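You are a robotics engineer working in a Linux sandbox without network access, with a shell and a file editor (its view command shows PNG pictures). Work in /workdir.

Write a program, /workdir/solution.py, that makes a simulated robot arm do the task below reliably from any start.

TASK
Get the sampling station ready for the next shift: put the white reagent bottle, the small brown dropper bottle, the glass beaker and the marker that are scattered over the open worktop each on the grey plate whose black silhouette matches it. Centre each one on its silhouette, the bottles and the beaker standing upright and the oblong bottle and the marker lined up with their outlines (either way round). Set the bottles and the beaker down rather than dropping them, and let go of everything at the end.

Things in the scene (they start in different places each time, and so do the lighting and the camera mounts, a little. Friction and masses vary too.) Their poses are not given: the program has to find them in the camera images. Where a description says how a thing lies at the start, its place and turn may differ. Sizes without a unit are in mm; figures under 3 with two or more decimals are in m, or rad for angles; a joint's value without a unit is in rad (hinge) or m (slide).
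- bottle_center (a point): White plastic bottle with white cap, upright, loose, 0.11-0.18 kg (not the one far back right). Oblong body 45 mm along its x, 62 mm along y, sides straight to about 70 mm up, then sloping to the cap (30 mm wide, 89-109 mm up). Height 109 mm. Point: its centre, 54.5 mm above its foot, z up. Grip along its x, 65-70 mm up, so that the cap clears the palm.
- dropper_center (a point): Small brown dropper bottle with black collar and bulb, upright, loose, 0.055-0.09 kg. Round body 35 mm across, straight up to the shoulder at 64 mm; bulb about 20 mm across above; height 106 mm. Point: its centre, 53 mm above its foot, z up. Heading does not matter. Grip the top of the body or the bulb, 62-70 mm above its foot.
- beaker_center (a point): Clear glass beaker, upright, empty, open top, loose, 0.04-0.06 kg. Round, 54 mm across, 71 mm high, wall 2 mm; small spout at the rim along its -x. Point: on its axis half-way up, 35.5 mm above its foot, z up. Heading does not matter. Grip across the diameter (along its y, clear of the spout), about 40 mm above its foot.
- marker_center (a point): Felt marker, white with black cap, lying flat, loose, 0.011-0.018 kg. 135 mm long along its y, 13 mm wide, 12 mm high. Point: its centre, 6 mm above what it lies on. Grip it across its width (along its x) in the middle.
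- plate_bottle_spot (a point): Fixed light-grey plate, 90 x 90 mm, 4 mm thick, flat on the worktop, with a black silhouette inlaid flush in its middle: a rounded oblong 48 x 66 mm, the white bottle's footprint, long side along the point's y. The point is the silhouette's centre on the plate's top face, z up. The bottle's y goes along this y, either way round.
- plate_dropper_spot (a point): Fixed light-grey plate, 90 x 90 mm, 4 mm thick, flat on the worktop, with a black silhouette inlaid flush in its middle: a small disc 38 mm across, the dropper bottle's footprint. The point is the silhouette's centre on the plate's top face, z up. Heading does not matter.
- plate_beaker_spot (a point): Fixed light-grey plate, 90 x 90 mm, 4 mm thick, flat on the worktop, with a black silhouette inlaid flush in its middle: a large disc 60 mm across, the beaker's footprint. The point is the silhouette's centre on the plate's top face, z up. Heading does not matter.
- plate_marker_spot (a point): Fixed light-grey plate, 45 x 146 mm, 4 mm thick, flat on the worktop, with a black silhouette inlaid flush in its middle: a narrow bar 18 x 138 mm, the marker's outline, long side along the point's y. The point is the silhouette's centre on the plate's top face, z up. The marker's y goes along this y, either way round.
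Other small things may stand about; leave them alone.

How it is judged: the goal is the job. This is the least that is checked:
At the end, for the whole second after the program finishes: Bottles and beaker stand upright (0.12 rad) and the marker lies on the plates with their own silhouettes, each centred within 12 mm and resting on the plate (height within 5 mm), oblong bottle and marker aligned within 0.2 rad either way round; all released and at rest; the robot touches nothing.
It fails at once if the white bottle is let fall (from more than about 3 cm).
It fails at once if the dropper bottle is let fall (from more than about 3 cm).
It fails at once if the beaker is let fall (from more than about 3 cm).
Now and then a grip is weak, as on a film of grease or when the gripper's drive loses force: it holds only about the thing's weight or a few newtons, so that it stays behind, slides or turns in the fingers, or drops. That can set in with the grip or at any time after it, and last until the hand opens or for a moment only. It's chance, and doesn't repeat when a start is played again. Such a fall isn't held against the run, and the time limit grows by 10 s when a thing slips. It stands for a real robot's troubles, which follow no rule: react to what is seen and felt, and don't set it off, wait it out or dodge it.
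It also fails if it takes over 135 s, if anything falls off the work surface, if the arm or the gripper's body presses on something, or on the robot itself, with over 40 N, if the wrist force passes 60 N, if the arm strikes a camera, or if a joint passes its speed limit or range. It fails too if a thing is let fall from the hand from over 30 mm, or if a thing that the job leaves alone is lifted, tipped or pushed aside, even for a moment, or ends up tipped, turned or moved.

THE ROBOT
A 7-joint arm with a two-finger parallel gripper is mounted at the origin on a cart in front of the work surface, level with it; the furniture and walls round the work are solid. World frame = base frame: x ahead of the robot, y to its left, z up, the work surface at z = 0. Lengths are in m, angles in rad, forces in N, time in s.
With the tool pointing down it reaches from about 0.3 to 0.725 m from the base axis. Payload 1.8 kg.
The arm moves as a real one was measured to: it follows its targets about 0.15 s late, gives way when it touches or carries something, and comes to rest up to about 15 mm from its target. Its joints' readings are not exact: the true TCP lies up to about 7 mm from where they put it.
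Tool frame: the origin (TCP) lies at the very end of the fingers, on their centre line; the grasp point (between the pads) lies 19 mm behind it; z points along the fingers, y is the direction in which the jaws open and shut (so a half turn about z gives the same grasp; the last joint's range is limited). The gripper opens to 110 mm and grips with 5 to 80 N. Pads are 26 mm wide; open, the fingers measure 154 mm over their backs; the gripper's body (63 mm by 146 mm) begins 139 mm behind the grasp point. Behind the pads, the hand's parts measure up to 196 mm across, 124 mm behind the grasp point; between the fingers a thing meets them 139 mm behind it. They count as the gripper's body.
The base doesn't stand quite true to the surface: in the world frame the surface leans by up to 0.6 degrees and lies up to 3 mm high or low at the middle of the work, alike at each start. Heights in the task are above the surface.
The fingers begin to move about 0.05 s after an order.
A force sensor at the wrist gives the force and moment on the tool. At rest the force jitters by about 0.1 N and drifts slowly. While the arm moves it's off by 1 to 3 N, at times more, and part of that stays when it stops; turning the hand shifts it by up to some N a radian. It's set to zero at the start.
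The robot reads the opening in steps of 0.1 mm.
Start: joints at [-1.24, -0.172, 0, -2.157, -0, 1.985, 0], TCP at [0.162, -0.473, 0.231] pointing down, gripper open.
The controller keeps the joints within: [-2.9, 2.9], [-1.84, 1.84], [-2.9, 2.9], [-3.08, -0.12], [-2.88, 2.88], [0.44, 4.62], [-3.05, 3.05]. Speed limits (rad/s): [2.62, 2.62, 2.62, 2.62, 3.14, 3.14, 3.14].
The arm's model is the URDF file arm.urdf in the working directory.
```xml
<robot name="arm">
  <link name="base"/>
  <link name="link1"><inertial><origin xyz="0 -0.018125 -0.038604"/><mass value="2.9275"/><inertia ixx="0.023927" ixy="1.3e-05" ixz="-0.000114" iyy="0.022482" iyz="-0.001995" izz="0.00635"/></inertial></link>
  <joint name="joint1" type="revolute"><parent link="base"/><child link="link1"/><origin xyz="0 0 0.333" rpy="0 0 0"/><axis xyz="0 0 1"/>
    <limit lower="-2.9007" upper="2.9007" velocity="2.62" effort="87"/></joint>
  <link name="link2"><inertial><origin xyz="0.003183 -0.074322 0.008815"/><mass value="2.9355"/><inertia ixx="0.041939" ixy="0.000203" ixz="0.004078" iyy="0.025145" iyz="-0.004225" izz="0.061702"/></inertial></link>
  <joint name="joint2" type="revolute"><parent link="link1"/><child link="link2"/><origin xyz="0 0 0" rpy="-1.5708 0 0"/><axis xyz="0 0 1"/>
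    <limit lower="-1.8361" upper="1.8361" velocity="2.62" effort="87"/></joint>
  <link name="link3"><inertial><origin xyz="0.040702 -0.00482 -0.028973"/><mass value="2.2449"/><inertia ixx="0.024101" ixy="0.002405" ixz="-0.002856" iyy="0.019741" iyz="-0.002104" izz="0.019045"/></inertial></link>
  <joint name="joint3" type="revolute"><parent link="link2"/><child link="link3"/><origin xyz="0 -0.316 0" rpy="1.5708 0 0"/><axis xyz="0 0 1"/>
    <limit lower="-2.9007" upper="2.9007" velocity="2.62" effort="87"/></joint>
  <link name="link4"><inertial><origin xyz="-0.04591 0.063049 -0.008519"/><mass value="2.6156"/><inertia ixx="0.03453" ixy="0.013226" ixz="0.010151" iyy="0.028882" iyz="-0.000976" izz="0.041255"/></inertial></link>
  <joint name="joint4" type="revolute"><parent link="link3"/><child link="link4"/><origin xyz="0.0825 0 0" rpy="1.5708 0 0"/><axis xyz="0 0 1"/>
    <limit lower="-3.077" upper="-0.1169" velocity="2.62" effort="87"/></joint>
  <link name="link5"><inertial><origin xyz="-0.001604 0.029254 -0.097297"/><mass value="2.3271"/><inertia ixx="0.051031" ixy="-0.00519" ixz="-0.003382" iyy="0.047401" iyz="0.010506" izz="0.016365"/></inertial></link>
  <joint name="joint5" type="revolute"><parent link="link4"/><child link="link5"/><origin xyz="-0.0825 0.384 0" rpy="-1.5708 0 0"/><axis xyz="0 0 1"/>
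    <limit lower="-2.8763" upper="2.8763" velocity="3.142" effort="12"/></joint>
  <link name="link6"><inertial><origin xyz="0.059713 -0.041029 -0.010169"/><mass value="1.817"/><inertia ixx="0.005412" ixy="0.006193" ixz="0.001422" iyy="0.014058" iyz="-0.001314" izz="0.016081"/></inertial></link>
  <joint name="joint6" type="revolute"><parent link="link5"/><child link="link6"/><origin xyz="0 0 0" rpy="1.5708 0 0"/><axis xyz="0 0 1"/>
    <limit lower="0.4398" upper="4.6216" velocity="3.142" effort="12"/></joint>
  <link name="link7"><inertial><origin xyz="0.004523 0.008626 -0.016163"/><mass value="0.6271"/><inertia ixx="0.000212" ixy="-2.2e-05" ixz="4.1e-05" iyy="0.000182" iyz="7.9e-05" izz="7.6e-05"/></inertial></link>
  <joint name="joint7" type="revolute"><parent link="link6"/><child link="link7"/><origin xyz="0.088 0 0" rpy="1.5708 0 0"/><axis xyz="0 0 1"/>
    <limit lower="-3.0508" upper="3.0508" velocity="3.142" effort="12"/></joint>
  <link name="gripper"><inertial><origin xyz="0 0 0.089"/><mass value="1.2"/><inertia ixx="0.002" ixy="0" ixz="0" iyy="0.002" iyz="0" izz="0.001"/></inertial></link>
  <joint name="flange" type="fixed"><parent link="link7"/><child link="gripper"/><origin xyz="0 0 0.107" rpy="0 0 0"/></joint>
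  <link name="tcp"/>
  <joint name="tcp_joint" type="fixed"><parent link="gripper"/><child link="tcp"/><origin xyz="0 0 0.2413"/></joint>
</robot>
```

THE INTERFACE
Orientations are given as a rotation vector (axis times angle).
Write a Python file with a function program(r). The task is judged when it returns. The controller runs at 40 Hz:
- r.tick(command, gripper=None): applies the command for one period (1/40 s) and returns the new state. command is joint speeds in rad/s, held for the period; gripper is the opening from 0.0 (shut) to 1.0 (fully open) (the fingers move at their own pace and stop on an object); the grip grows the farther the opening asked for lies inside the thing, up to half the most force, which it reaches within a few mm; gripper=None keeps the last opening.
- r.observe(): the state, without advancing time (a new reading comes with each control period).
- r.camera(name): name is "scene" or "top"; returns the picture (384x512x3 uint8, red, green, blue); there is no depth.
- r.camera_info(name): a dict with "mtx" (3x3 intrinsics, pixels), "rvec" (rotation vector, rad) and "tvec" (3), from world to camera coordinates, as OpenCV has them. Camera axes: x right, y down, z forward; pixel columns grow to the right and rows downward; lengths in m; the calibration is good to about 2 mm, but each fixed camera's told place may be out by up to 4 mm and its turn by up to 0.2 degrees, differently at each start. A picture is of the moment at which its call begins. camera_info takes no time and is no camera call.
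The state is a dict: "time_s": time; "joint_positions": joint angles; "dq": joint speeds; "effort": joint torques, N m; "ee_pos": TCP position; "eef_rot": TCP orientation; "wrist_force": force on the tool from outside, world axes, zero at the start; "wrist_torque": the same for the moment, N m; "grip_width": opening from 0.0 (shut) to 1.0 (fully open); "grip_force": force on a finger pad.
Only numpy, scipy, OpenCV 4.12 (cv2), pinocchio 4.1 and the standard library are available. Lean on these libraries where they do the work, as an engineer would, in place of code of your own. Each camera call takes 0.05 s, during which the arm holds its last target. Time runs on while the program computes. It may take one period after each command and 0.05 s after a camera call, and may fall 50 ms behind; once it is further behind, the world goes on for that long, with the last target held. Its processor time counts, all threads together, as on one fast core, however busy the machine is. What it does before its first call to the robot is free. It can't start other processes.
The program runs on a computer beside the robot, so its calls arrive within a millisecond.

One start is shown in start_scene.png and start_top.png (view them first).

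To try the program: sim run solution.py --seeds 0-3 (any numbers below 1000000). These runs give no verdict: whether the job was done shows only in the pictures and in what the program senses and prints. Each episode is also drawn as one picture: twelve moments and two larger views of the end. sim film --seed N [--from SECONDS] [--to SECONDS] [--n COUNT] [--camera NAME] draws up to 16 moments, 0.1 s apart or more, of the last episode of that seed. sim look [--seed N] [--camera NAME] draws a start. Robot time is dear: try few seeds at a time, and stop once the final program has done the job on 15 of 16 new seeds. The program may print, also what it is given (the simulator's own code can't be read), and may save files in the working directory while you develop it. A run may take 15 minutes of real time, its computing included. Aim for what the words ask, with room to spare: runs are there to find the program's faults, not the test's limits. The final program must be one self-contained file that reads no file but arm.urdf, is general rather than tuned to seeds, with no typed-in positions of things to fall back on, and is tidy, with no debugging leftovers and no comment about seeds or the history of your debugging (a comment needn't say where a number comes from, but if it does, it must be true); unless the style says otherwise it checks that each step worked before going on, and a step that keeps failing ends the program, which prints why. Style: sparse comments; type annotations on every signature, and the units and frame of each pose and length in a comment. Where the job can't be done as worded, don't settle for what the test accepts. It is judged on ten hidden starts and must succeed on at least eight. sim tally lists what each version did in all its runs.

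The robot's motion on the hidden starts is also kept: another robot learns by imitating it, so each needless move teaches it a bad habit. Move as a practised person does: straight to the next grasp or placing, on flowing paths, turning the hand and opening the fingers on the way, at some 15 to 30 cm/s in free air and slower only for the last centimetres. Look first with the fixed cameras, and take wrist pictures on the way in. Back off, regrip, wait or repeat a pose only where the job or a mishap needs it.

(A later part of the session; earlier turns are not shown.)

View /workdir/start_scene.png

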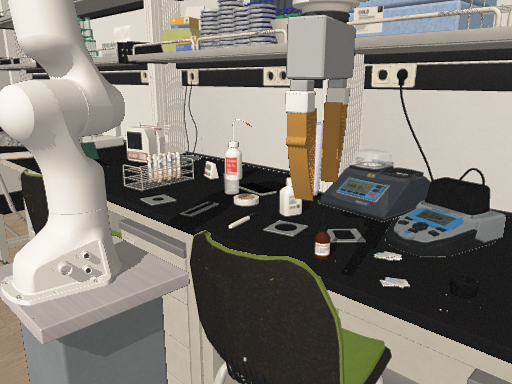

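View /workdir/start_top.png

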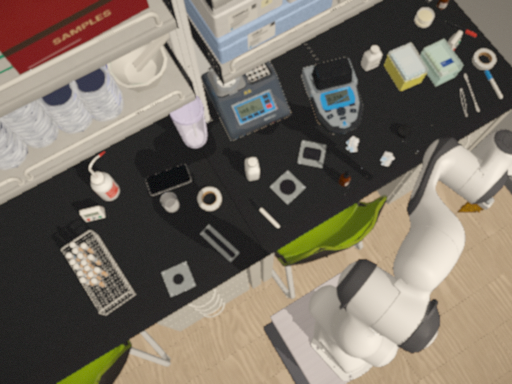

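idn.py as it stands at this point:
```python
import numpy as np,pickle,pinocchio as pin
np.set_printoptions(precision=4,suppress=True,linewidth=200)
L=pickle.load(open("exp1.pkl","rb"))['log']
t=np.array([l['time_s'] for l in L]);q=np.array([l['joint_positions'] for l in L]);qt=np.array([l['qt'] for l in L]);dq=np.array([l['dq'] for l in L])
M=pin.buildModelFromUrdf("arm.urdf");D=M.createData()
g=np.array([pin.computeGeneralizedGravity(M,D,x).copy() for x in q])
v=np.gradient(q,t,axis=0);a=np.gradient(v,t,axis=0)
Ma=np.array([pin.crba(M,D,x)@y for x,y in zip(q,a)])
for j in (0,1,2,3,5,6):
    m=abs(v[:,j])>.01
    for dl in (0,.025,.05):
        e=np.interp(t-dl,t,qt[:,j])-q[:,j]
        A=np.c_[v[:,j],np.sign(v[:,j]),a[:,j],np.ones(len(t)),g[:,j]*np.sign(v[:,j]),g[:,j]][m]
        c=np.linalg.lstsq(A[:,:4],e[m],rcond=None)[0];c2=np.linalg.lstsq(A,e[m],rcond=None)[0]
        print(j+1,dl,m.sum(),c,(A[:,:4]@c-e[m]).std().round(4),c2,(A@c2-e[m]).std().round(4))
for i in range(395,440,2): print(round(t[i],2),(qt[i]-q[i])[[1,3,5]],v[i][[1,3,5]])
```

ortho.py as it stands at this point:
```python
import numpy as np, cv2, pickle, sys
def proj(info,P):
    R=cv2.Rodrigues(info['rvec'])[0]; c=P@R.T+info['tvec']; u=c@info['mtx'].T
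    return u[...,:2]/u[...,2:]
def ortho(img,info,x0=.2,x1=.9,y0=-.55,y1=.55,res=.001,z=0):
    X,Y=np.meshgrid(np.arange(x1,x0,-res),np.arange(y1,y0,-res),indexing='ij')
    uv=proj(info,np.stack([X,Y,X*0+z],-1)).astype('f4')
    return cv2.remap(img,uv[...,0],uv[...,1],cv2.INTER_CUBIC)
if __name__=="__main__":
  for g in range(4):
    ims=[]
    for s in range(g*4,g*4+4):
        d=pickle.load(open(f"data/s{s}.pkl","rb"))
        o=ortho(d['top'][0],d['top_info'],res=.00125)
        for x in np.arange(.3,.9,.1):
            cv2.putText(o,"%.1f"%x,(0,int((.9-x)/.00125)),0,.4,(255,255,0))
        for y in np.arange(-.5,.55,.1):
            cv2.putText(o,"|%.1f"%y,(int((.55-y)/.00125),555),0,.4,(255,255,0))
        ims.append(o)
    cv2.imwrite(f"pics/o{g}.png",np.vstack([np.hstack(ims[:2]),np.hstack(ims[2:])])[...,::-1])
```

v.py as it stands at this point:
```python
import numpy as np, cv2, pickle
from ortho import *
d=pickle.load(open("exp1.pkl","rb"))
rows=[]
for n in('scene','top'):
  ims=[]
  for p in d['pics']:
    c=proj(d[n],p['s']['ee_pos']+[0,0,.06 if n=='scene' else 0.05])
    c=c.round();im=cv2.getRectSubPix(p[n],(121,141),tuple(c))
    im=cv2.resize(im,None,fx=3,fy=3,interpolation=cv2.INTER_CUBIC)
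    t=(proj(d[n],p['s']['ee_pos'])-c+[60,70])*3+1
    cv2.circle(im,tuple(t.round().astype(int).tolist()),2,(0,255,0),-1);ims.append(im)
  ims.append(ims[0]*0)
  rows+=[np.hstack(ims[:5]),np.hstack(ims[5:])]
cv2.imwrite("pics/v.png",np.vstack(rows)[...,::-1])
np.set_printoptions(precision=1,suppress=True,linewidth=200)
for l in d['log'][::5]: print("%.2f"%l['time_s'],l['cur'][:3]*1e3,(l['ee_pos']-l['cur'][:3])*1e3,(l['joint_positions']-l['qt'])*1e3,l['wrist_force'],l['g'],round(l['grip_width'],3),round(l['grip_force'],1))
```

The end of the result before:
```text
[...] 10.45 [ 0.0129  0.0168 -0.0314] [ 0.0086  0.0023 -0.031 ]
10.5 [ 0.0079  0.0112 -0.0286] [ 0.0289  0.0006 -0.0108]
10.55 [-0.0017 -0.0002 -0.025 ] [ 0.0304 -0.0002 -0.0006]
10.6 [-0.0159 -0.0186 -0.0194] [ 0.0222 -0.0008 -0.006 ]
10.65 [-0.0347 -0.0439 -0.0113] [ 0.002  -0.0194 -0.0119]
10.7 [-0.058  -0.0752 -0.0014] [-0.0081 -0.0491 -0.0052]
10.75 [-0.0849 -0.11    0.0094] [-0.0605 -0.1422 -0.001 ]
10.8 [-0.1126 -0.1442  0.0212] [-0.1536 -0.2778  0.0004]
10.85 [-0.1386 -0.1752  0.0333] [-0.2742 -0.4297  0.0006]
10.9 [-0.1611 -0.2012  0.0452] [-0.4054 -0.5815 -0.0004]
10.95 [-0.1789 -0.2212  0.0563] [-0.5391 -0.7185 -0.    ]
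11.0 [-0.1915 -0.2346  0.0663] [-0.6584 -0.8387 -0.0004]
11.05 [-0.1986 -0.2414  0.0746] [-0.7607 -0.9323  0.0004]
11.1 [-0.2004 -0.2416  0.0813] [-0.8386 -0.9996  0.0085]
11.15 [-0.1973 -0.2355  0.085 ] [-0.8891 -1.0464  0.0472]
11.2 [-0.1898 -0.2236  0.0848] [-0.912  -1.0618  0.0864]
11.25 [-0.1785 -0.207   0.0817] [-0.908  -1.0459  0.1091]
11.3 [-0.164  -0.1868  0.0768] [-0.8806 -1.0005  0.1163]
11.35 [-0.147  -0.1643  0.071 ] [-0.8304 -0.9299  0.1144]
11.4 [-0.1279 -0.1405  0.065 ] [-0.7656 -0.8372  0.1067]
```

```bash
cd /workdir; cat >> idn.py <<'E'
print("----")
F=M.getFrameId("tcp")
from scipy.optimize import least_squares
def jac(x,back):
    J=pin.computeFrameJacobian(M,D,x,F,pin.LOCAL).copy()
    J[:3]+=np.cross(J[3:].T,[0,0,-back]).T;return J
for back in (0,.2413):
  Js=np.array([jac(x,back) for x in q]);A=np.einsum('nki,nkj->nij',Js[:,:3],Js[:,:3]);B=np.einsum('nki,nkj->nij',Js[:,3:],Js[:,3:])
  eff=np.array([l['effort'] for l in L])
  free=np.array([l['ee_pos'][2]>.01 for l in L])
  for dl in (0,.025):
    e=np.array([np.interp(t-dl,t,qt[:,j]) for j in range(7)]).T-q
    def res(p):
        K=A*p[0]+B*p[1]+np.diag(p[2:9]);Dm=A*p[9]+B*p[10]+np.diag(p[11:18])
        r=np.einsum('nij,nj->ni',K,e)-np.einsum('nij,nj->ni',Dm,v)-Ma-p[18:25]*np.sign(v)-p[25:32]-a*p[32:39]
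        return (np.linalg.solve(K,r[...,None])[...,0]*(abs(v)>.01)*free[:,None])
    def res(p):
        K=A*p[0]+B*p[1]+np.diag(p[2:9]);Dm=A*p[9]+B*p[10]+np.diag(p[11:18])
        r=np.einsum('nij,nj->ni',K,e)-np.einsum('nij,nj->ni',Dm,v)-Ma-p[18:25]*np.sign(v)-p[25:32]-a*p[32:39]
        return r/np.einsum('nii->ni',K)*(abs(v)>.01)*free[:,None]
    p0=np.r_[750,15,40,30,50,25,35,25,10,37,2,4,6,5,5,3,2,1,np.ones(7)*.5,np.zeros(14)]
    s=least_squares(lambda p:np.r_[res(p).ravel(),(p-p0)/(abs(p0)+1)*.003],p0)
    print(back,dl,res(s.x).std(0));print(s.x[:9],s.x[9:18],s.x[18:25],s.x[25:32],s.x[32:],sep='\n')
E
python idn.py | sed -n '/----/,$p'
```

```text
----
0 0 [0.0014 0.0015 0.0005 0.0022 0.     0.0018 0.0018]
[415.0654   0.3811  43.3842  71.4364 132.6     -7.0609  35.      70.0636   0.9328]
[32.7847  0.1029 10.6057 12.2199  2.945   1.4385  3.      9.3171  0.139 ]
[1.2259 1.3406 1.6268 0.5575 0.5    2.769  0.0289]
[-0.3356 -0.6286  0.3632  0.3418  0.     -0.4732  0.0045]
[ 0.5094  0.6525  0.5572  0.81   -0.      0.8011  0.0146]
0 0.025 [0.0011 0.0012 0.0004 0.0021 0.     0.0015 0.0011]
[468.2467  -1.295   32.4807  87.1725 121.5344  -4.2196  35.      76.5075  -5.2291]
[28.7895 -0.405   8.559  13.4303  2.3341  2.3932  3.      8.958  -0.6434]
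[ 0.8808  1.4453  1.5934  0.6915  0.5     2.9375 -0.1383]
[-0.1326 -0.6784  0.5026  0.3216  0.     -0.5027 -0.0211]
[ 0.1368  0.678   0.3788  0.862   0.      0.6751 -0.0522]
0.2413 0 [0.001  0.0015 0.0003 0.0013 0.     0.0015 0.0018]
[458.0985   0.4328  10.732   17.7371  67.7119   9.0963  35.      22.696    1.1707]
[49.9127  0.1212  3.0774  3.9845  3.5239  3.4336  3.      2.8797  0.1739]
[0.7603 1.0223 0.7829 0.5586 0.5    0.6344 0.0353]
[-0.137  -0.4107  0.2698  0.0943 -0.     -0.1057  0.0054]
[0.3211 0.2149 0.5468 0.2409 0.     0.175  0.018 ]
0.2413 0.025 [0.001  0.001  0.0002 0.0007 0.     0.0009 0.0012]
[554.0777   7.0477  55.3593  22.3343  68.5975  13.2949  35.      22.1265  11.3593]
[47.8864  1.4911  8.0876  5.24    5.5633  4.0187  3.      2.4999  1.4682]
[1.3568 1.1009 0.819  0.6856 0.5    0.7111 0.3863]
[-0.3453 -0.4965  0.2208  0.1177  0.     -0.1105  0.0562]
[ 0.595   0.3096  0.2934  0.2192 -0.      0.1342  0.1383]
```

```bash
cd /workdir; cat >> idn.py <<'E'
print("====")
for dl in (0,.0125,.025,.035):
  e=np.array([np.interp(t-dl,t,qt[:,j]) for j in range(7)]).T-q
  for kx in (400,750):
    K=A*kx+B*15+np.diag([40,30,50,25,35,25,10]);Dm=A*37+B*2+np.diag([4,6,5,5,3,2,1])
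    r=np.einsum('nij,nj->ni',K,e)-np.einsum('nij,nj->ni',Dm,v)-Ma
    print(dl,kx)
    for j in (0,1,2,3,5,6):
        m=(abs(v[:,j])>.01)&free;X=np.c_[np.sign(v[:,j]),np.ones(len(t)),v[:,j],a[:,j]][m];c=np.linalg.lstsq(X,r[m,j],rcond=None)[0]
        print('  ',j+1,c,(X@c-r[m,j]).std().round(3))
E
python idn.py | sed -n '/====/,$p'
```

```text
====
0 400
   1 [0.7782 0.1185 4.1955 0.4582] 0.734
   2 [ 1.0828 -0.4601  1.2521  0.2405] 0.426
   3 [  1.5125   1.1281 -20.2079  -0.9269] 0.635
   4 [0.7808 0.0564 1.0926 0.5186] 0.341
   6 [ 1.038  -0.2484  0.9181  0.2555] 0.198
   7 [ 0.6103 -0.0613  1.3325  0.2582] 0.25
0 750
   1 [ 1.9401 -0.886  16.4305  1.9032] 1.168
   2 [ 2.7345 -1.2227  4.6305  1.6006] 2.151
   3 [  6.6859   1.3448 -44.2383  -2.8273] 4.329
   4 [1.7055 0.1898 4.1316 0.9018] 1.79
   6 [ 0.8595 -0.0116 -0.1615 -0.0218] 0.316
   7 [ 0.6103 -0.0613  1.3325  0.2582] 0.25
0.0125 400
   1 [0.6817 0.1629 2.5507 0.2259] 0.602
   2 [ 0.9421 -0.4092  0.7628  0.0839] 0.467
   3 [  0.9113   0.9704 -14.4931  -0.6032] 0.438
   4 [0.7094 0.0469 0.6183 0.4122] 0.384
   6 [ 1.0398 -0.2591  0.8326  0.2503] 0.221
   7 [ 0.5878 -0.0372  1.0909  0.2143] 0.205
0.0125 750
   1 [ 1.7285 -0.7334 13.677   1.5226] 0.941
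   2 [ 2.4785 -1.1251  3.9648  1.3505] 1.795
   3 [  5.5945   1.1746 -35.6957  -2.2928] 3.532
   4 [1.58   0.1721 3.4713 0.7488] 1.469
   6 [ 0.8649 -0.0347 -0.1323 -0.007 ] 0.262
   7 [ 0.5878 -0.0372  1.0909  0.2143] 0.205
0.025 400
   1 [ 0.5853  0.2073  0.9059 -0.0065] 0.489
   2 [ 0.8014 -0.3583  0.2735 -0.0727] 0.57
   3 [ 0.3101  0.8127 -8.7783 -0.2795] 0.579
   4 [0.638  0.0373 0.1441 0.3058] 0.492
   6 [ 1.0417 -0.2697  0.7472  0.2451] 0.246
   7 [ 0.5654 -0.0131  0.8492  0.1705] 0.16
0.025 750
   1 [ 1.5168 -0.5808 10.9235  1.142 ] 0.718
   2 [ 2.2225 -1.0275  3.299   1.1003] 1.44
   3 [  4.503    1.0045 -27.1532  -1.7584] 2.735
   4 [1.4544 0.1543 2.8109 0.5957] 1.149
   6 [ 0.8703 -0.0577 -0.1032  0.0078] 0.209
   7 [ 0.5654 -0.0131  0.8492  0.1705] 0.16
0.035 400
   1 [ 0.5202  0.2402 -0.4538 -0.1598] 0.425
   2 [ 0.6882 -0.315  -0.1466 -0.1869] 0.688
   3 [-0.1699  0.6858 -3.8742 -0.0057] 0.836
   4 [ 0.5789  0.0309 -0.2485  0.229 ] 0.603
   6 [ 1.0442 -0.2781  0.673   0.2416] 0.267
   7 [0.5492 0.0066 0.651  0.1398] 0.124
0.035 750
   1 [ 1.3663 -0.4624  8.6506  0.892 ] 0.552
   2 [ 2.016  -0.9452  2.7216  0.9182] 1.145
   3 [  3.6345   0.8661 -19.8568  -1.2867] 2.107
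   4 [1.3502 0.142  2.2644 0.4856] 0.887
   6 [ 0.8764 -0.0762 -0.079   0.0195] 0.166
   7 [0.5492 0.0066 0.651  0.1398] 0.124
```

```bash
cd /workdir; cat > v.py <<'E'
import numpy as np, cv2, pickle
from ortho import *
P={0:dict(be=(.388,-.328),dr=(.56,.0),bo=(.565,-.245),ma=(.47,-.025)),5:dict(be=(.442,-.12),dr=(.62,-.225),bo=(.45,-.335),ma=(.61,.335)),7:dict(be=(.575,-.208),dr=(.395,.24),bo=(.41,.322),ma=(.6,.27)),2:dict(be=(.408,-.335),dr=(.478,-.165),bo=(.48,.328),ma=(.45,-.035))}
rows=[]
for s,pp in P.items():
  d=pickle.load(open(f"data/s{s}.pkl","rb"));ims=[]
  for k,p in pp.items():
   for n in('top','scene'):
    c=proj(d[n+'_info'],np.array([*p,.05 if k!='ma' else 0])).round()
    S=31 if n=='top' and k!='ma' else 61
    im=cv2.getRectSubPix(d[n][0],(S,S),tuple(c));im=(255*(im/255.)**.6).astype('u1')
    ims.append(cv2.resize(im,(244,244),interpolation=cv2.INTER_CUBIC))
  rows.append(np.hstack(ims))
cv2.imwrite("pics/v.png",np.vstack(rows)[...,::-1])
E
python v.py
```

View /workdir/pics/v.png

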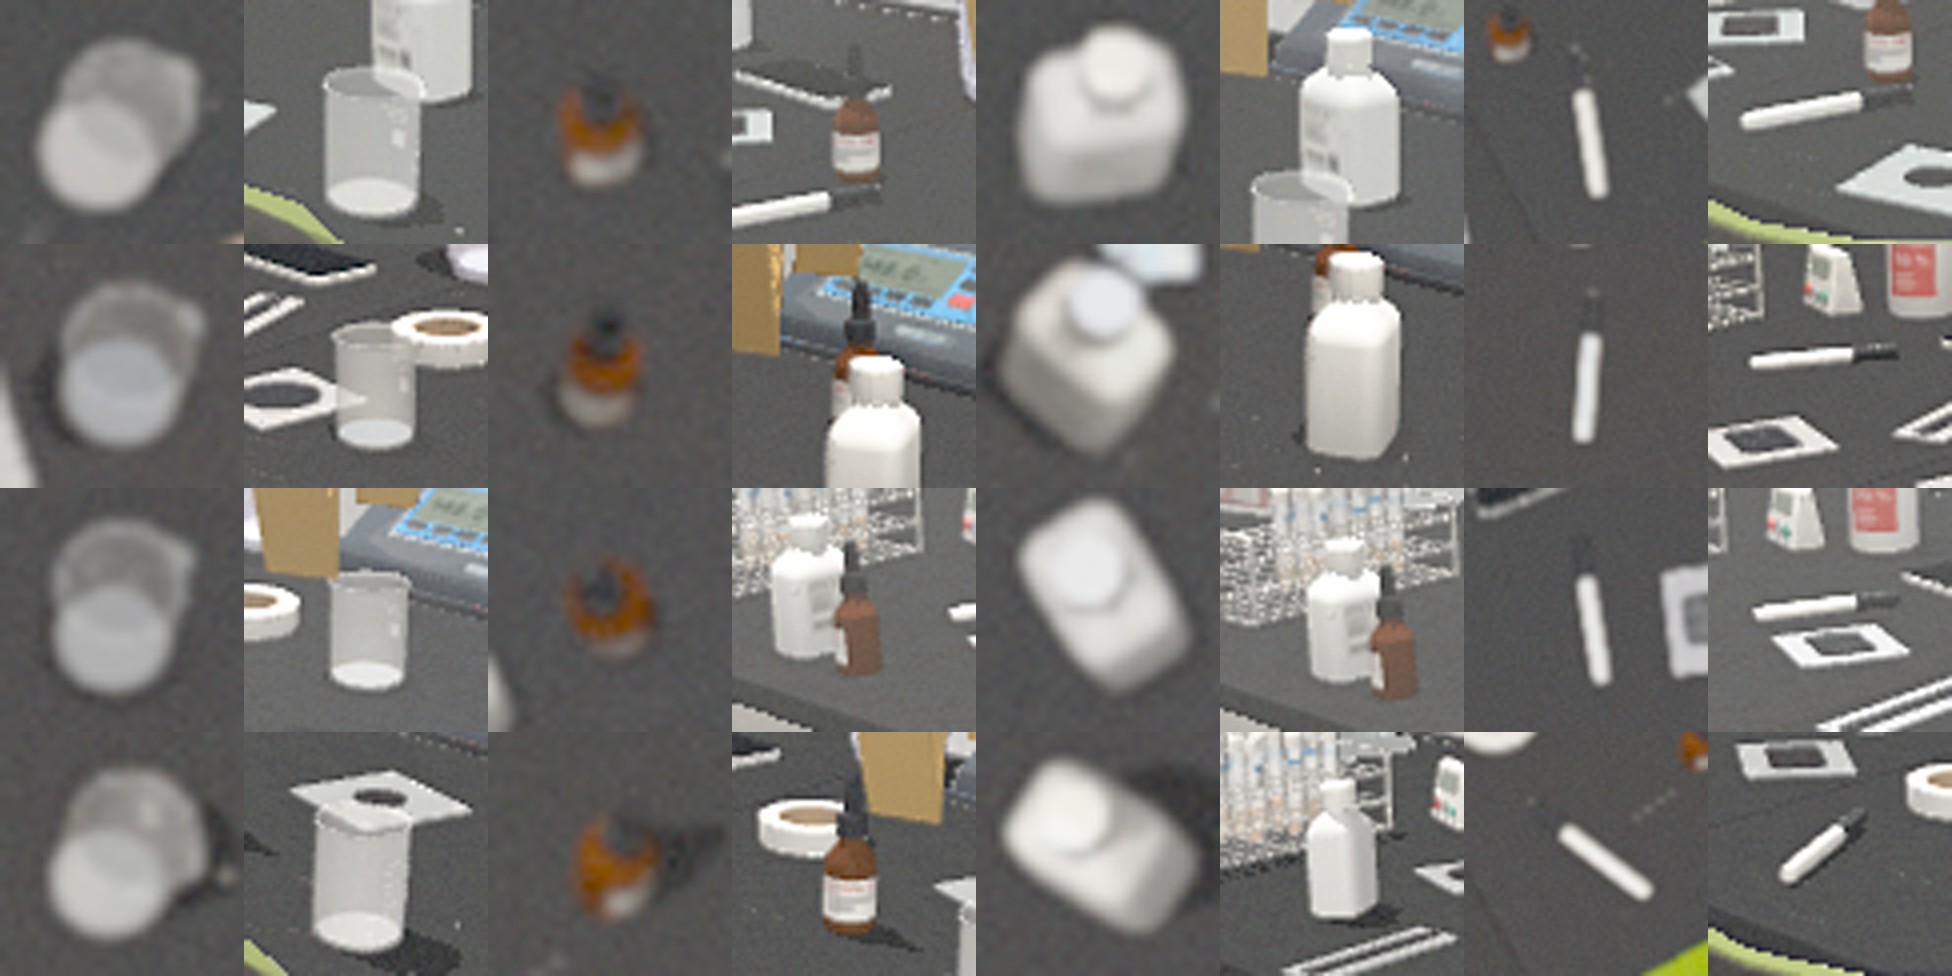

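```bash
cd /workdir; cat > vis.py <<'E'
from __future__ import annotations

from dataclasses import dataclass, field
from itertools import permutations, product
from typing import Any, Callable, Iterator

import cv2
import numpy as np
import pinocchio as pin
from scipy.ndimage import map_coordinates
from scipy.optimize import least_squares
from scipy.special import expit

cv2.setNumThreads(1)
Array = np.ndarray

# Lengths are in m, angles in rad, forces in N and times in s; places are in the world
# frame unless a comment names another. A flat pose is (x, y, heading).
WORKTOP = np.array([[0.325, -0.47], [0.72, 0.50]])  # corners (x, y) of the open worktop
CELL = 0.003  # side of a cell of the worktop map
PLATE_TOP = 0.004  # height of a plate


class StepFailed(Exception):
    """A step cannot be done; the program ends."""


def rot_z(angle: float) -> Array:
    return pin.exp3(np.array([0.0, 0.0, angle]))


def wrap(angle: float, period: float = np.pi) -> float:
    return (angle + period / 2) % period - period / 2


# ---------------------------------------------------------------- shapes

def ring(size_x: float, size_y: float, corner: float, z: float, y: float = 0.0) -> Array:
    """Points of a level rounded rectangle about (0, y, z), in the thing's frame."""
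    a = (np.arange(4)[:, None] + np.linspace(0.1, 0.9, 5)).ravel() * np.pi / 2
    c, s = np.cos(a), np.sin(a)
    return np.c_[corner * c + np.sign(c) * (size_x / 2 - corner),
                 corner * s + np.sign(s) * (size_y / 2 - corner) + y, np.full(len(a), z)]


def disc(diameter: float, z: float) -> Array:
    return ring(diameter, diameter, diameter / 2, z)


def part(colour: float | tuple[int, int, int], *rings: Array) -> tuple[Array, Array]:
    return np.vstack(rings), np.ones(3, np.float32) * np.float32(colour)


@dataclass(eq=False)
class Shape:
    """Convex parts with their usual colours, lowest first; the origin is under the middle."""
    parts: list[tuple[Array, Array]]
    period: float = 0.0  # turn after which it looks the same; 0 for a round thing
    clear: bool = False


def plate(size_x: float, size_y: float, silhouette: Array, period: float) -> Shape:
    return Shape([part(175, *(ring(size_x, size_y, 0.001, z) for z in (0, PLATE_TOP))),
                  part(60, silhouette)], period)


BOTTLE = Shape([part(160, ring(0.045, 0.062, 0.009, 0), ring(0.045, 0.062, 0.009, 0.070)),
                part(205, ring(0.045, 0.062, 0.009, 0.070), disc(0.028, 0.086)),
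                part(175, disc(0.030, 0.089), disc(0.030, 0.109)),
                part(225, disc(0.030, 0.109))], np.pi)
DROPPER = Shape([part((65, 35, 22), disc(0.035, 0), disc(0.035, 0.052)),
                 part((80, 60, 50), disc(0.035, 0.012), disc(0.035, 0.040)),
                 part((85, 35, 10), disc(0.035, 0.040), disc(0.035, 0.052), disc(0.018, 0.064)),
                 part(28, disc(0.020, 0.064), disc(0.020, 0.078), disc(0.011, 0.106))])
BEAKER = Shape([part(95, disc(0.054, 0), disc(0.054, 0.071)),
                part(80, disc(0.054, 0.071)),
                part(140, disc(0.052, 0.003))], clear=True)
MARKER_BODY = 0.096  # length of the marker's white part
MARKER_LENGTH = 0.135
BARREL = Shape([part(220, ring(0.012, MARKER_BODY, 0.004, 0.006))], np.pi)
PLATES = dict(bottle=plate(0.09, 0.09, ring(0.048, 0.066, 0.010, PLATE_TOP), np.pi),
              dropper=plate(0.09, 0.09, disc(0.038, PLATE_TOP), np.pi / 2),
              beaker=plate(0.09, 0.09, disc(0.060, PLATE_TOP), np.pi / 2),
              marker=plate(0.045, 0.146, ring(0.018, 0.138, 0.002, PLATE_TOP), np.pi))
SHAPES = dict(bottle=BOTTLE, dropper=DROPPER, beaker=BEAKER, marker=BARREL)


# ---------------------------------------------------------------- vision

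@dataclass
class View:
    """A picture and the 3x4 matrix that takes world points to its pixels."""
    image: Array
    matrix: Array

    def project(self, points: Array) -> Array:
        p = points @ self.matrix[:, :3].T + self.matrix[:, 3]
        return p[..., :2] / p[..., 2:]

    def sample(self, points: Array) -> Array:
        """Brightness at world points."""
        uv = self.project(points)
        return map_coordinates(self.image[..., 1], [uv[..., 1], uv[..., 0]], order=1)

    def worktop_map(self) -> View:
        """The picture redrawn on the worktop: columns along x, rows along y."""
        to_world = np.array([[CELL, 0, MAP_ORIGIN[0]], [0, CELL, MAP_ORIGIN[1]], [0, 0, 1]])
        warp = np.linalg.inv(self.matrix[:, [0, 1, 3]] @ to_world)
        return View(cv2.warpPerspective(self.image, warp, MAP_SIZE), warp @ self.matrix)


MAP_ORIGIN = WORKTOP[0] - 0.06
MAP_SIZE = tuple(int(n) for n in (WORKTOP[1] + 0.06 - MAP_ORIGIN) / CELL)


def to_cell(xy: Array) -> Array:
    return (xy - MAP_ORIGIN) / CELL


def outlines(view: View, shape: Shape, pose: Array, z: float = 0.0) -> list[Array]:
    """Pixel outline of each part of a shape whose foot is at a flat pose and height z."""
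    turn, shift = rot_z(pose[2]), np.array([pose[0], pose[1], z])
    points = [view.project(p @ turn.T + shift) for p, _ in shape.parts]
    return [p[cv2.convexHull(p.astype(np.float32), returnPoints=False)[:, 0]] for p in points]


def outside(outline: Array, pixels: Array) -> Array:
    """Signed pixel distance from a convex outline."""
    edge = np.roll(outline, -1, 0) - outline
    normal = np.c_[edge[:, 1], -edge[:, 0]] / np.hypot(*edge.T)[:, None]
    return (normal @ pixels.T - (normal * outline).sum(1)[:, None]).max(0)


def coverage(lines: list[Array], pixels: Array) -> Array:
    """Share of each pixel (rows) taken by the background and by each part (columns)."""
    shares = np.ones((len(pixels), len(lines) + 1))
    for k, line in enumerate(lines, 1):
        shares[:, k] = expit(-outside(line, pixels) / 0.5)
        shares[:, :k] *= 1 - shares[:, k:k + 1]
    return shares


def pixel_box(lines: list[Array], margin: float) -> Array:
    """Pixels (rows, columns, 2) of the box round some outlines."""
    points = np.vstack(lines)
    low, high = np.floor(points.min(0) - margin), np.ceil(points.max(0) + margin)
    return np.stack(np.meshgrid(np.arange(low[0], high[0]), np.arange(low[1], high[1])), -1)


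def pixels_near(view: View, lines: list[Array], margin: float) -> Array:
    pixels = pixel_box(lines, margin).reshape(-1, 2)
    near = np.min([outside(line, pixels) for line in lines], 0) < margin
    return pixels[near & (pixels >= 0).all(1) & (pixels < view.image.shape[1::-1]).all(1)]


def colours_at(image: Array, pixels: Array) -> Array:
    return image[pixels[:, 1].astype(int), pixels[:, 0].astype(int)]


def search(flat: View, shape: Shape) -> tuple[Array, float]:
    """Flat pose at which a shape best matches the worktop map, and the share left unexplained."""
    ground = np.median(flat.image.reshape(-1, 3), 0)
    image = flat.image - ground
    palette = np.array([ground] + [colour for _, colour in shape.parts]) - ground
    squares = (image ** 2).sum(2)
    tall = shape.parts[-1][0][:, 2].max() > 0.02 or shape.clear
    bands = np.linspace(*WORKTOP[:, 1], 7 if tall else 2)
    step = 0.45 if tall else 0.15
    best = (np.zeros(3), np.inf)
    for (low, high), heading in product(zip(bands, bands[1:]), np.arange(0, shape.period or 0.1, step)):
        middle = np.array([WORKTOP[:, 0].mean(), (low + high) / 2])
        lines = outlines(flat, shape, np.r_[middle, heading])
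        box = pixel_box(lines, 3)
        pixels = box.reshape(-1, 2)
        mask = np.min([outside(line, pixels) for line in lines], 0).reshape(box.shape[:2]) < 3
        template = (coverage(lines, pixels) @ palette).reshape(*mask.shape, 3).astype(np.float32)
        anchor = np.round(to_cell(middle) - box[0, 0]).astype(int)
        first = np.maximum(to_cell(np.array([WORKTOP[0, 0], low])).astype(int) - anchor, 0)
        last = to_cell(np.array([WORKTOP[1, 0], high])).astype(int) - anchor + mask.shape[::-1]
        window = np.s_[first[1]:last[1] + 1, first[0]:last[0] + 1]
        match = cv2.matchTemplate(image[window], template, cv2.TM_CCORR)
        energy = cv2.matchTemplate(squares[window], mask.astype(np.float32), cv2.TM_CCORR)
        own = float((template ** 2).sum())
        gain = np.clip(match / own, 0.7, 1.35)
        misfit, _, at, _ = cv2.minMaxLoc((energy - 2 * gain * match) / (gain ** 2 * own) + 1)
        if misfit < best[1]:
            best = np.r_[middle + (first + at - box[0, 0]) * CELL, heading], misfit
    return best


def misfit_of(view: View, shape: Shape, pose: Array, z: float, pixels: Array,
              background: Array | None) -> Array:
    """Colour error per pixel once the colours and shading of the parts are fitted."""
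    shares = coverage(outlines(view, shape, pose, z), pixels)
    seen = colours_at(view.image, pixels)
    columns = [shares, (1 - shares[:, :1]) * (pixels - pixels.mean(0)) / 10]
    if background is not None:
        behind = colours_at(background, pixels)[:, 1:2] / 100
        columns.append(behind * (shares if shape.clear else shares[:, :1]))
    basis = np.hstack(columns)
    weights = np.linalg.solve(basis.T @ basis + 1e-3 * np.eye(basis.shape[1]), basis.T @ seen)
    return basis @ weights - seen


def refine(view: View, shape: Shape, pose: Array, z: float = 0.0,
           background: Array | None = None) -> tuple[Array, float]:
    """Sub-pixel flat pose of a shape near a guess, and the share of contrast left unexplained."""
    free = 3 if shape.period else 2
    scale = np.array([0.003, 0.003, 0.1])[:free]
    for margin in (3.5, 2.5):
        pixels = pixels_near(view, outlines(view, shape, pose, z), margin)

        def error(step: Array) -> Array:
            moved = pose + np.pad(step * scale, (0, 3 - free))
            return misfit_of(view, shape, moved, z, pixels, background).ravel()

        fit = least_squares(error, np.zeros(free), loss="soft_l1", f_scale=8.0,
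                            xtol=1e-2, ftol=1e-3, max_nfev=10)
        pose = pose + np.pad(fit.x * scale, (0, 3 - free))
    return pose, float(np.mean(fit.fun ** 2) / colours_at(view.image, pixels).var(0).mean())


def cap_evidence(view: View, barrel: Array, z: float = 0.0) -> Array:
    """How much darker than both its flanks the strip beyond the barrel's +y and -y end is."""
    along = np.linspace(MARKER_BODY / 2 + 0.009, MARKER_LENGTH - MARKER_BODY / 2 - 0.004, 12)
    scores = []
    for end in (1, -1):
        axis = np.outer(end * along, rot_z(barrel[2])[:, 1]) + [*barrel[:2], z + 0.006]
        uv = view.project(axis)
        across = (uv[-1] - uv[0])[::-1] * [1, -1]
        width = np.linalg.norm(view.project(axis[0] + 0.012 * np.eye(3)) - uv[0], axis=1).max()
        at = uv + np.linspace(-1.2, 1.2, 9)[:, None, None] * width * across / np.linalg.norm(across)
        profile = np.median(map_coordinates(view.image[..., 1], [at[..., 1], at[..., 0]], order=1), 1)
        scores.append(min(profile[:2].mean(), profile[-2:].mean()) - profile[3:6].min())
    return np.array(scores)


def spout_heading(view: View, beaker: Array, z: float = 0.0) -> float:
    """Direction in which the spout sticks out of the beaker's outline."""
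    lines = outlines(view, BEAKER, beaker, z)
    pixels = pixels_near(view, lines, 3.0)
    extra = -misfit_of(view, BEAKER, beaker, z, pixels, None).mean(1)
    headings = np.arange(0, 2 * np.pi, 0.1)
    tips = view.project(np.c_[beaker[0] + 0.029 * np.cos(headings), beaker[1] + 0.029 * np.sin(headings),
                              np.full(len(headings), z + 0.070)])
    near = np.exp(-((tips[:, None] - pixels) ** 2).sum(2) / 2)
    return float(headings[np.argmax(near @ np.clip(extra, -25, 25))])
E
cat > tv.py <<'E'
import pickle,time,sys,glob,os
os.environ['OPENBLAS_NUM_THREADS']='1'
from vis import *
np.set_printoptions(precision=3,suppress=True,linewidth=200)
def view(d,n):
    i=d[n+'_info'];return View(d[n][0].astype('f4'),i['mtx']@np.c_[cv2.Rodrigues(i['rvec'])[0],i['tvec']])
rows=[]
for s in range(int(sys.argv[1]),int(sys.argv[2])):
    d=pickle.load(open(f"data/s{s}.pkl","rb"));top=view(d,'top');sc=view(d,'scene');flat=top.worktop_map()
    out=[];ims=[];ts=tr=0;P={}
    for n,sh in [*(('p'+k,v) for k,v in PLATES.items()),*SHAPES.items()]:
        t=time.process_time();p0,m=search(flat,sh);t1=time.process_time();p,m2=refine(top,sh,p0);ts+=t1-t;tr+=time.process_time()-t1;P[n]=p
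        out.append(f"{n[:3]} {m:.2f} {m2:.3f} {np.linalg.norm((p-p0)[:2])*1e3:.0f}")
        c=top.project(np.r_[p[:2],.03 if n[0] in 'bd' else 0]).round();S=51 if n[0] in 'pm' else 31;k=220/S
        im=cv2.getRectSubPix(d['top'][0],(S,S),tuple(c));im=cv2.resize((255*(im/255.)**.7).astype('u1'),(220,220),interpolation=cv2.INTER_CUBIC)
        f=lambda l:(((l-c+S//2+.5)*k-.5)*16).astype('i4')
        for l in outlines(top,sh,p): cv2.polylines(im,[f(l)],True,(0,255,0),1,cv2.LINE_AA,4)
        if n=='beaker':
            h=spout_heading(top,p);cv2.circle(im,tuple(f(top.project(np.r_[p[0]+.04*np.cos(h),p[1]+.04*np.sin(h),.07])).tolist()),40,(255,0,0),-1,8,4)
        ims.append(im)
    m=P['marker'];m[2]=wrap(m[2]+np.pi/2)-np.pi/2
    print(s,' | '.join(out),f"{ts:.2f} {tr:.2f}",cap_evidence(top,m).round(1),cap_evidence(sc,m).round(1),round(h,1))
    rows.append(np.hstack(ims))
cv2.imwrite("pics/v.png",np.vstack(rows[:8])[...,::-1])
E
python tv.py 0 16
```

View /workdir/pics/v.png

```text
0 pbo 0.03 0.022 2 | pdr 0.02 0.029 2 | pbe 0.02 0.030 0 | pma 0.08 0.043 2 | bot 0.03 0.023 3 | dro 0.89 0.144 0 | bea 0.05 0.059 1 | mar 0.06 0.062 1 1.41 0.18 [4.  0.3] [10.3 -0.4] 4.7
1 pbo 0.03 0.022 2 | pdr 0.02 0.020 2 | pbe 0.02 0.021 1 | pma 0.05 0.038 2 | bot 0.05 0.034 6 | dro 0.83 0.339 1 | bea 0.03 0.040 2 | mar 0.10 0.063 1 1.43 0.20 [2.5 0.2] [13.5  0.8] 5.0
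2 pbo 0.04 0.027 1 | pdr 0.02 0.031 1 | pbe 0.04 0.024 2 | pma 0.05 0.037 1 | bot 0.10 0.029 4 | dro 0.71 0.387 3 | bea 0.05 0.070 1 | mar 0.05 0.063 0 1.46 0.18 [ 2.  -0.5] [21.4  3.7] 3.7
3 pbo 0.05 0.031 2 | pdr 0.03 0.028 1 | pbe 0.02 0.025 1 | pma 0.04 0.034 0 | bot 0.09 0.020 5 | dro 0.97 0.831 11 | bea 0.03 0.064 1 | mar 0.06 0.056 0 1.47 0.20 [5.4 0.6] [19.1 -6.3] 4.1
4 pbo 0.03 0.026 0 | pdr 0.02 0.028 1 | pbe 0.04 0.026 1 | pma 0.08 0.039 2 | bot 0.06 0.021 5 | dro 0.67 0.126 4 | bea 0.04 0.060 3 | mar 0.09 0.071 2 1.55 0.22 [4.5 0.9] [19.   4.8] 4.5
5 pbo 0.05 0.034 2 | pdr 0.02 0.028 1 | pbe 0.02 0.026 0 | pma 0.07 0.035 2 | bot 0.19 0.092 2 | dro 0.59 0.144 3 | bea 0.05 0.091 2 | mar 0.06 0.071 2 1.50 0.20 [2.8 0.2] [27.   0.9] 4.6
6 pbo 0.04 0.029 0 | pdr 0.02 0.026 0 | pbe 0.03 0.028 2 | pma 0.03 0.038 1 | bot 0.06 0.027 3 | dro 0.81 0.167 1 | bea 0.06 0.143 3 | mar 0.07 0.063 1 1.58 0.21 [4.3 0.4] [13.2  0. ] 4.4
7 pbo 0.02 0.034 0 | pdr 0.02 0.026 1 | pbe 0.03 0.026 2 | pma 0.06 0.035 2 | bot 0.10 0.018 4 | dro 0.44 0.225 3 | bea 0.04 0.084 2 | mar 0.05 0.064 2 1.44 0.21 [4.2 0.5] [20.6  0.2] 4.5
8 pbo 0.03 0.029 2 | pdr 0.02 0.034 1 | pbe 0.03 0.026 1 | pma 0.03 0.041 1 | bot 0.11 0.015 3 | dro 0.67 0.084 4 | bea 0.02 0.042 1 | mar 0.11 0.065 1 1.45 0.19 [ 5.2 -1.4] [14.3 -0.1] 1.0
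9 pbo 0.03 0.023 1 | pdr 0.01 0.025 1 | pbe 0.02 0.028 1 | pma 0.04 0.039 0 | bot 0.12 0.030 0 | dro 0.96 0.940 2 | bea 0.03 0.044 2 | mar 0.12 0.064 2 1.43 0.18 [6.4 0.7] [25.9 -3.1] 1.9
10 pbo 0.03 0.029 1 | pdr 0.01 0.022 1 | pbe 0.03 0.026 2 | pma 0.06 0.027 2 | bot 0.03 0.024 4 | dro 0.84 0.339 1 | bea 0.03 0.032 1 | mar 0.08 0.055 3 1.41 0.19 [  2.7 -10.1] [ 7.6 -0.2] 4.3
11 pbo 0.02 0.026 1 | pdr 0.03 0.033 0 | pbe 0.02 0.031 0 | pma 0.03 0.050 1 | bot 0.05 0.028 5 | dro 0.91 0.093 3 | bea 0.04 0.083 1 | mar 0.08 0.072 0 1.39 0.18 [0.1 0.7] [ 5. -6.] 3.9
12 pbo 0.05 0.031 1 | pdr 0.03 0.024 2 | pbe 0.02 0.033 1 | pma 0.05 0.033 1 | bot 0.06 0.024 4 | dro 0.81 0.336 2 | bea 0.03 0.041 3 | mar 0.08 0.061 0 1.45 0.19 [6.  0.4] [ 9.6 -0.1] 1.5
13 pbo 0.06 0.030 2 | pdr 0.02 0.031 1 | pbe 0.03 0.024 1 | pma 0.03 0.034 1 | bot 0.03 0.024 4 | dro 0.88 0.748 2 | bea 0.03 0.041 2 | mar 0.08 0.064 1 1.52 0.29 [-0.   0.8] [15.5  0.2] 3.7
14 pbo 0.02 0.025 0 | pdr 0.01 0.030 1 | pbe 0.07 0.154 0 | pma 0.14 0.041 0 | bot 0.05 0.044 4 | dro 0.97 0.934 5 | bea 0.04 0.057 3 | mar 0.11 0.115 1 1.47 0.20 [  1.7 -22.6] [10.8 -0.5] 4.3
15 pbo 0.04 0.026 1 | pdr 0.02 0.022 1 | pbe 0.04 0.021 1 | pma 0.14 0.032 1 | bot 0.07 0.023 1 | dro 0.76 0.311 6 | bea 0.04 0.053 1 | mar 0.13 0.054 1 1.46 0.20 [5.1 0.8] [-58.3   1.1] 3.1
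```

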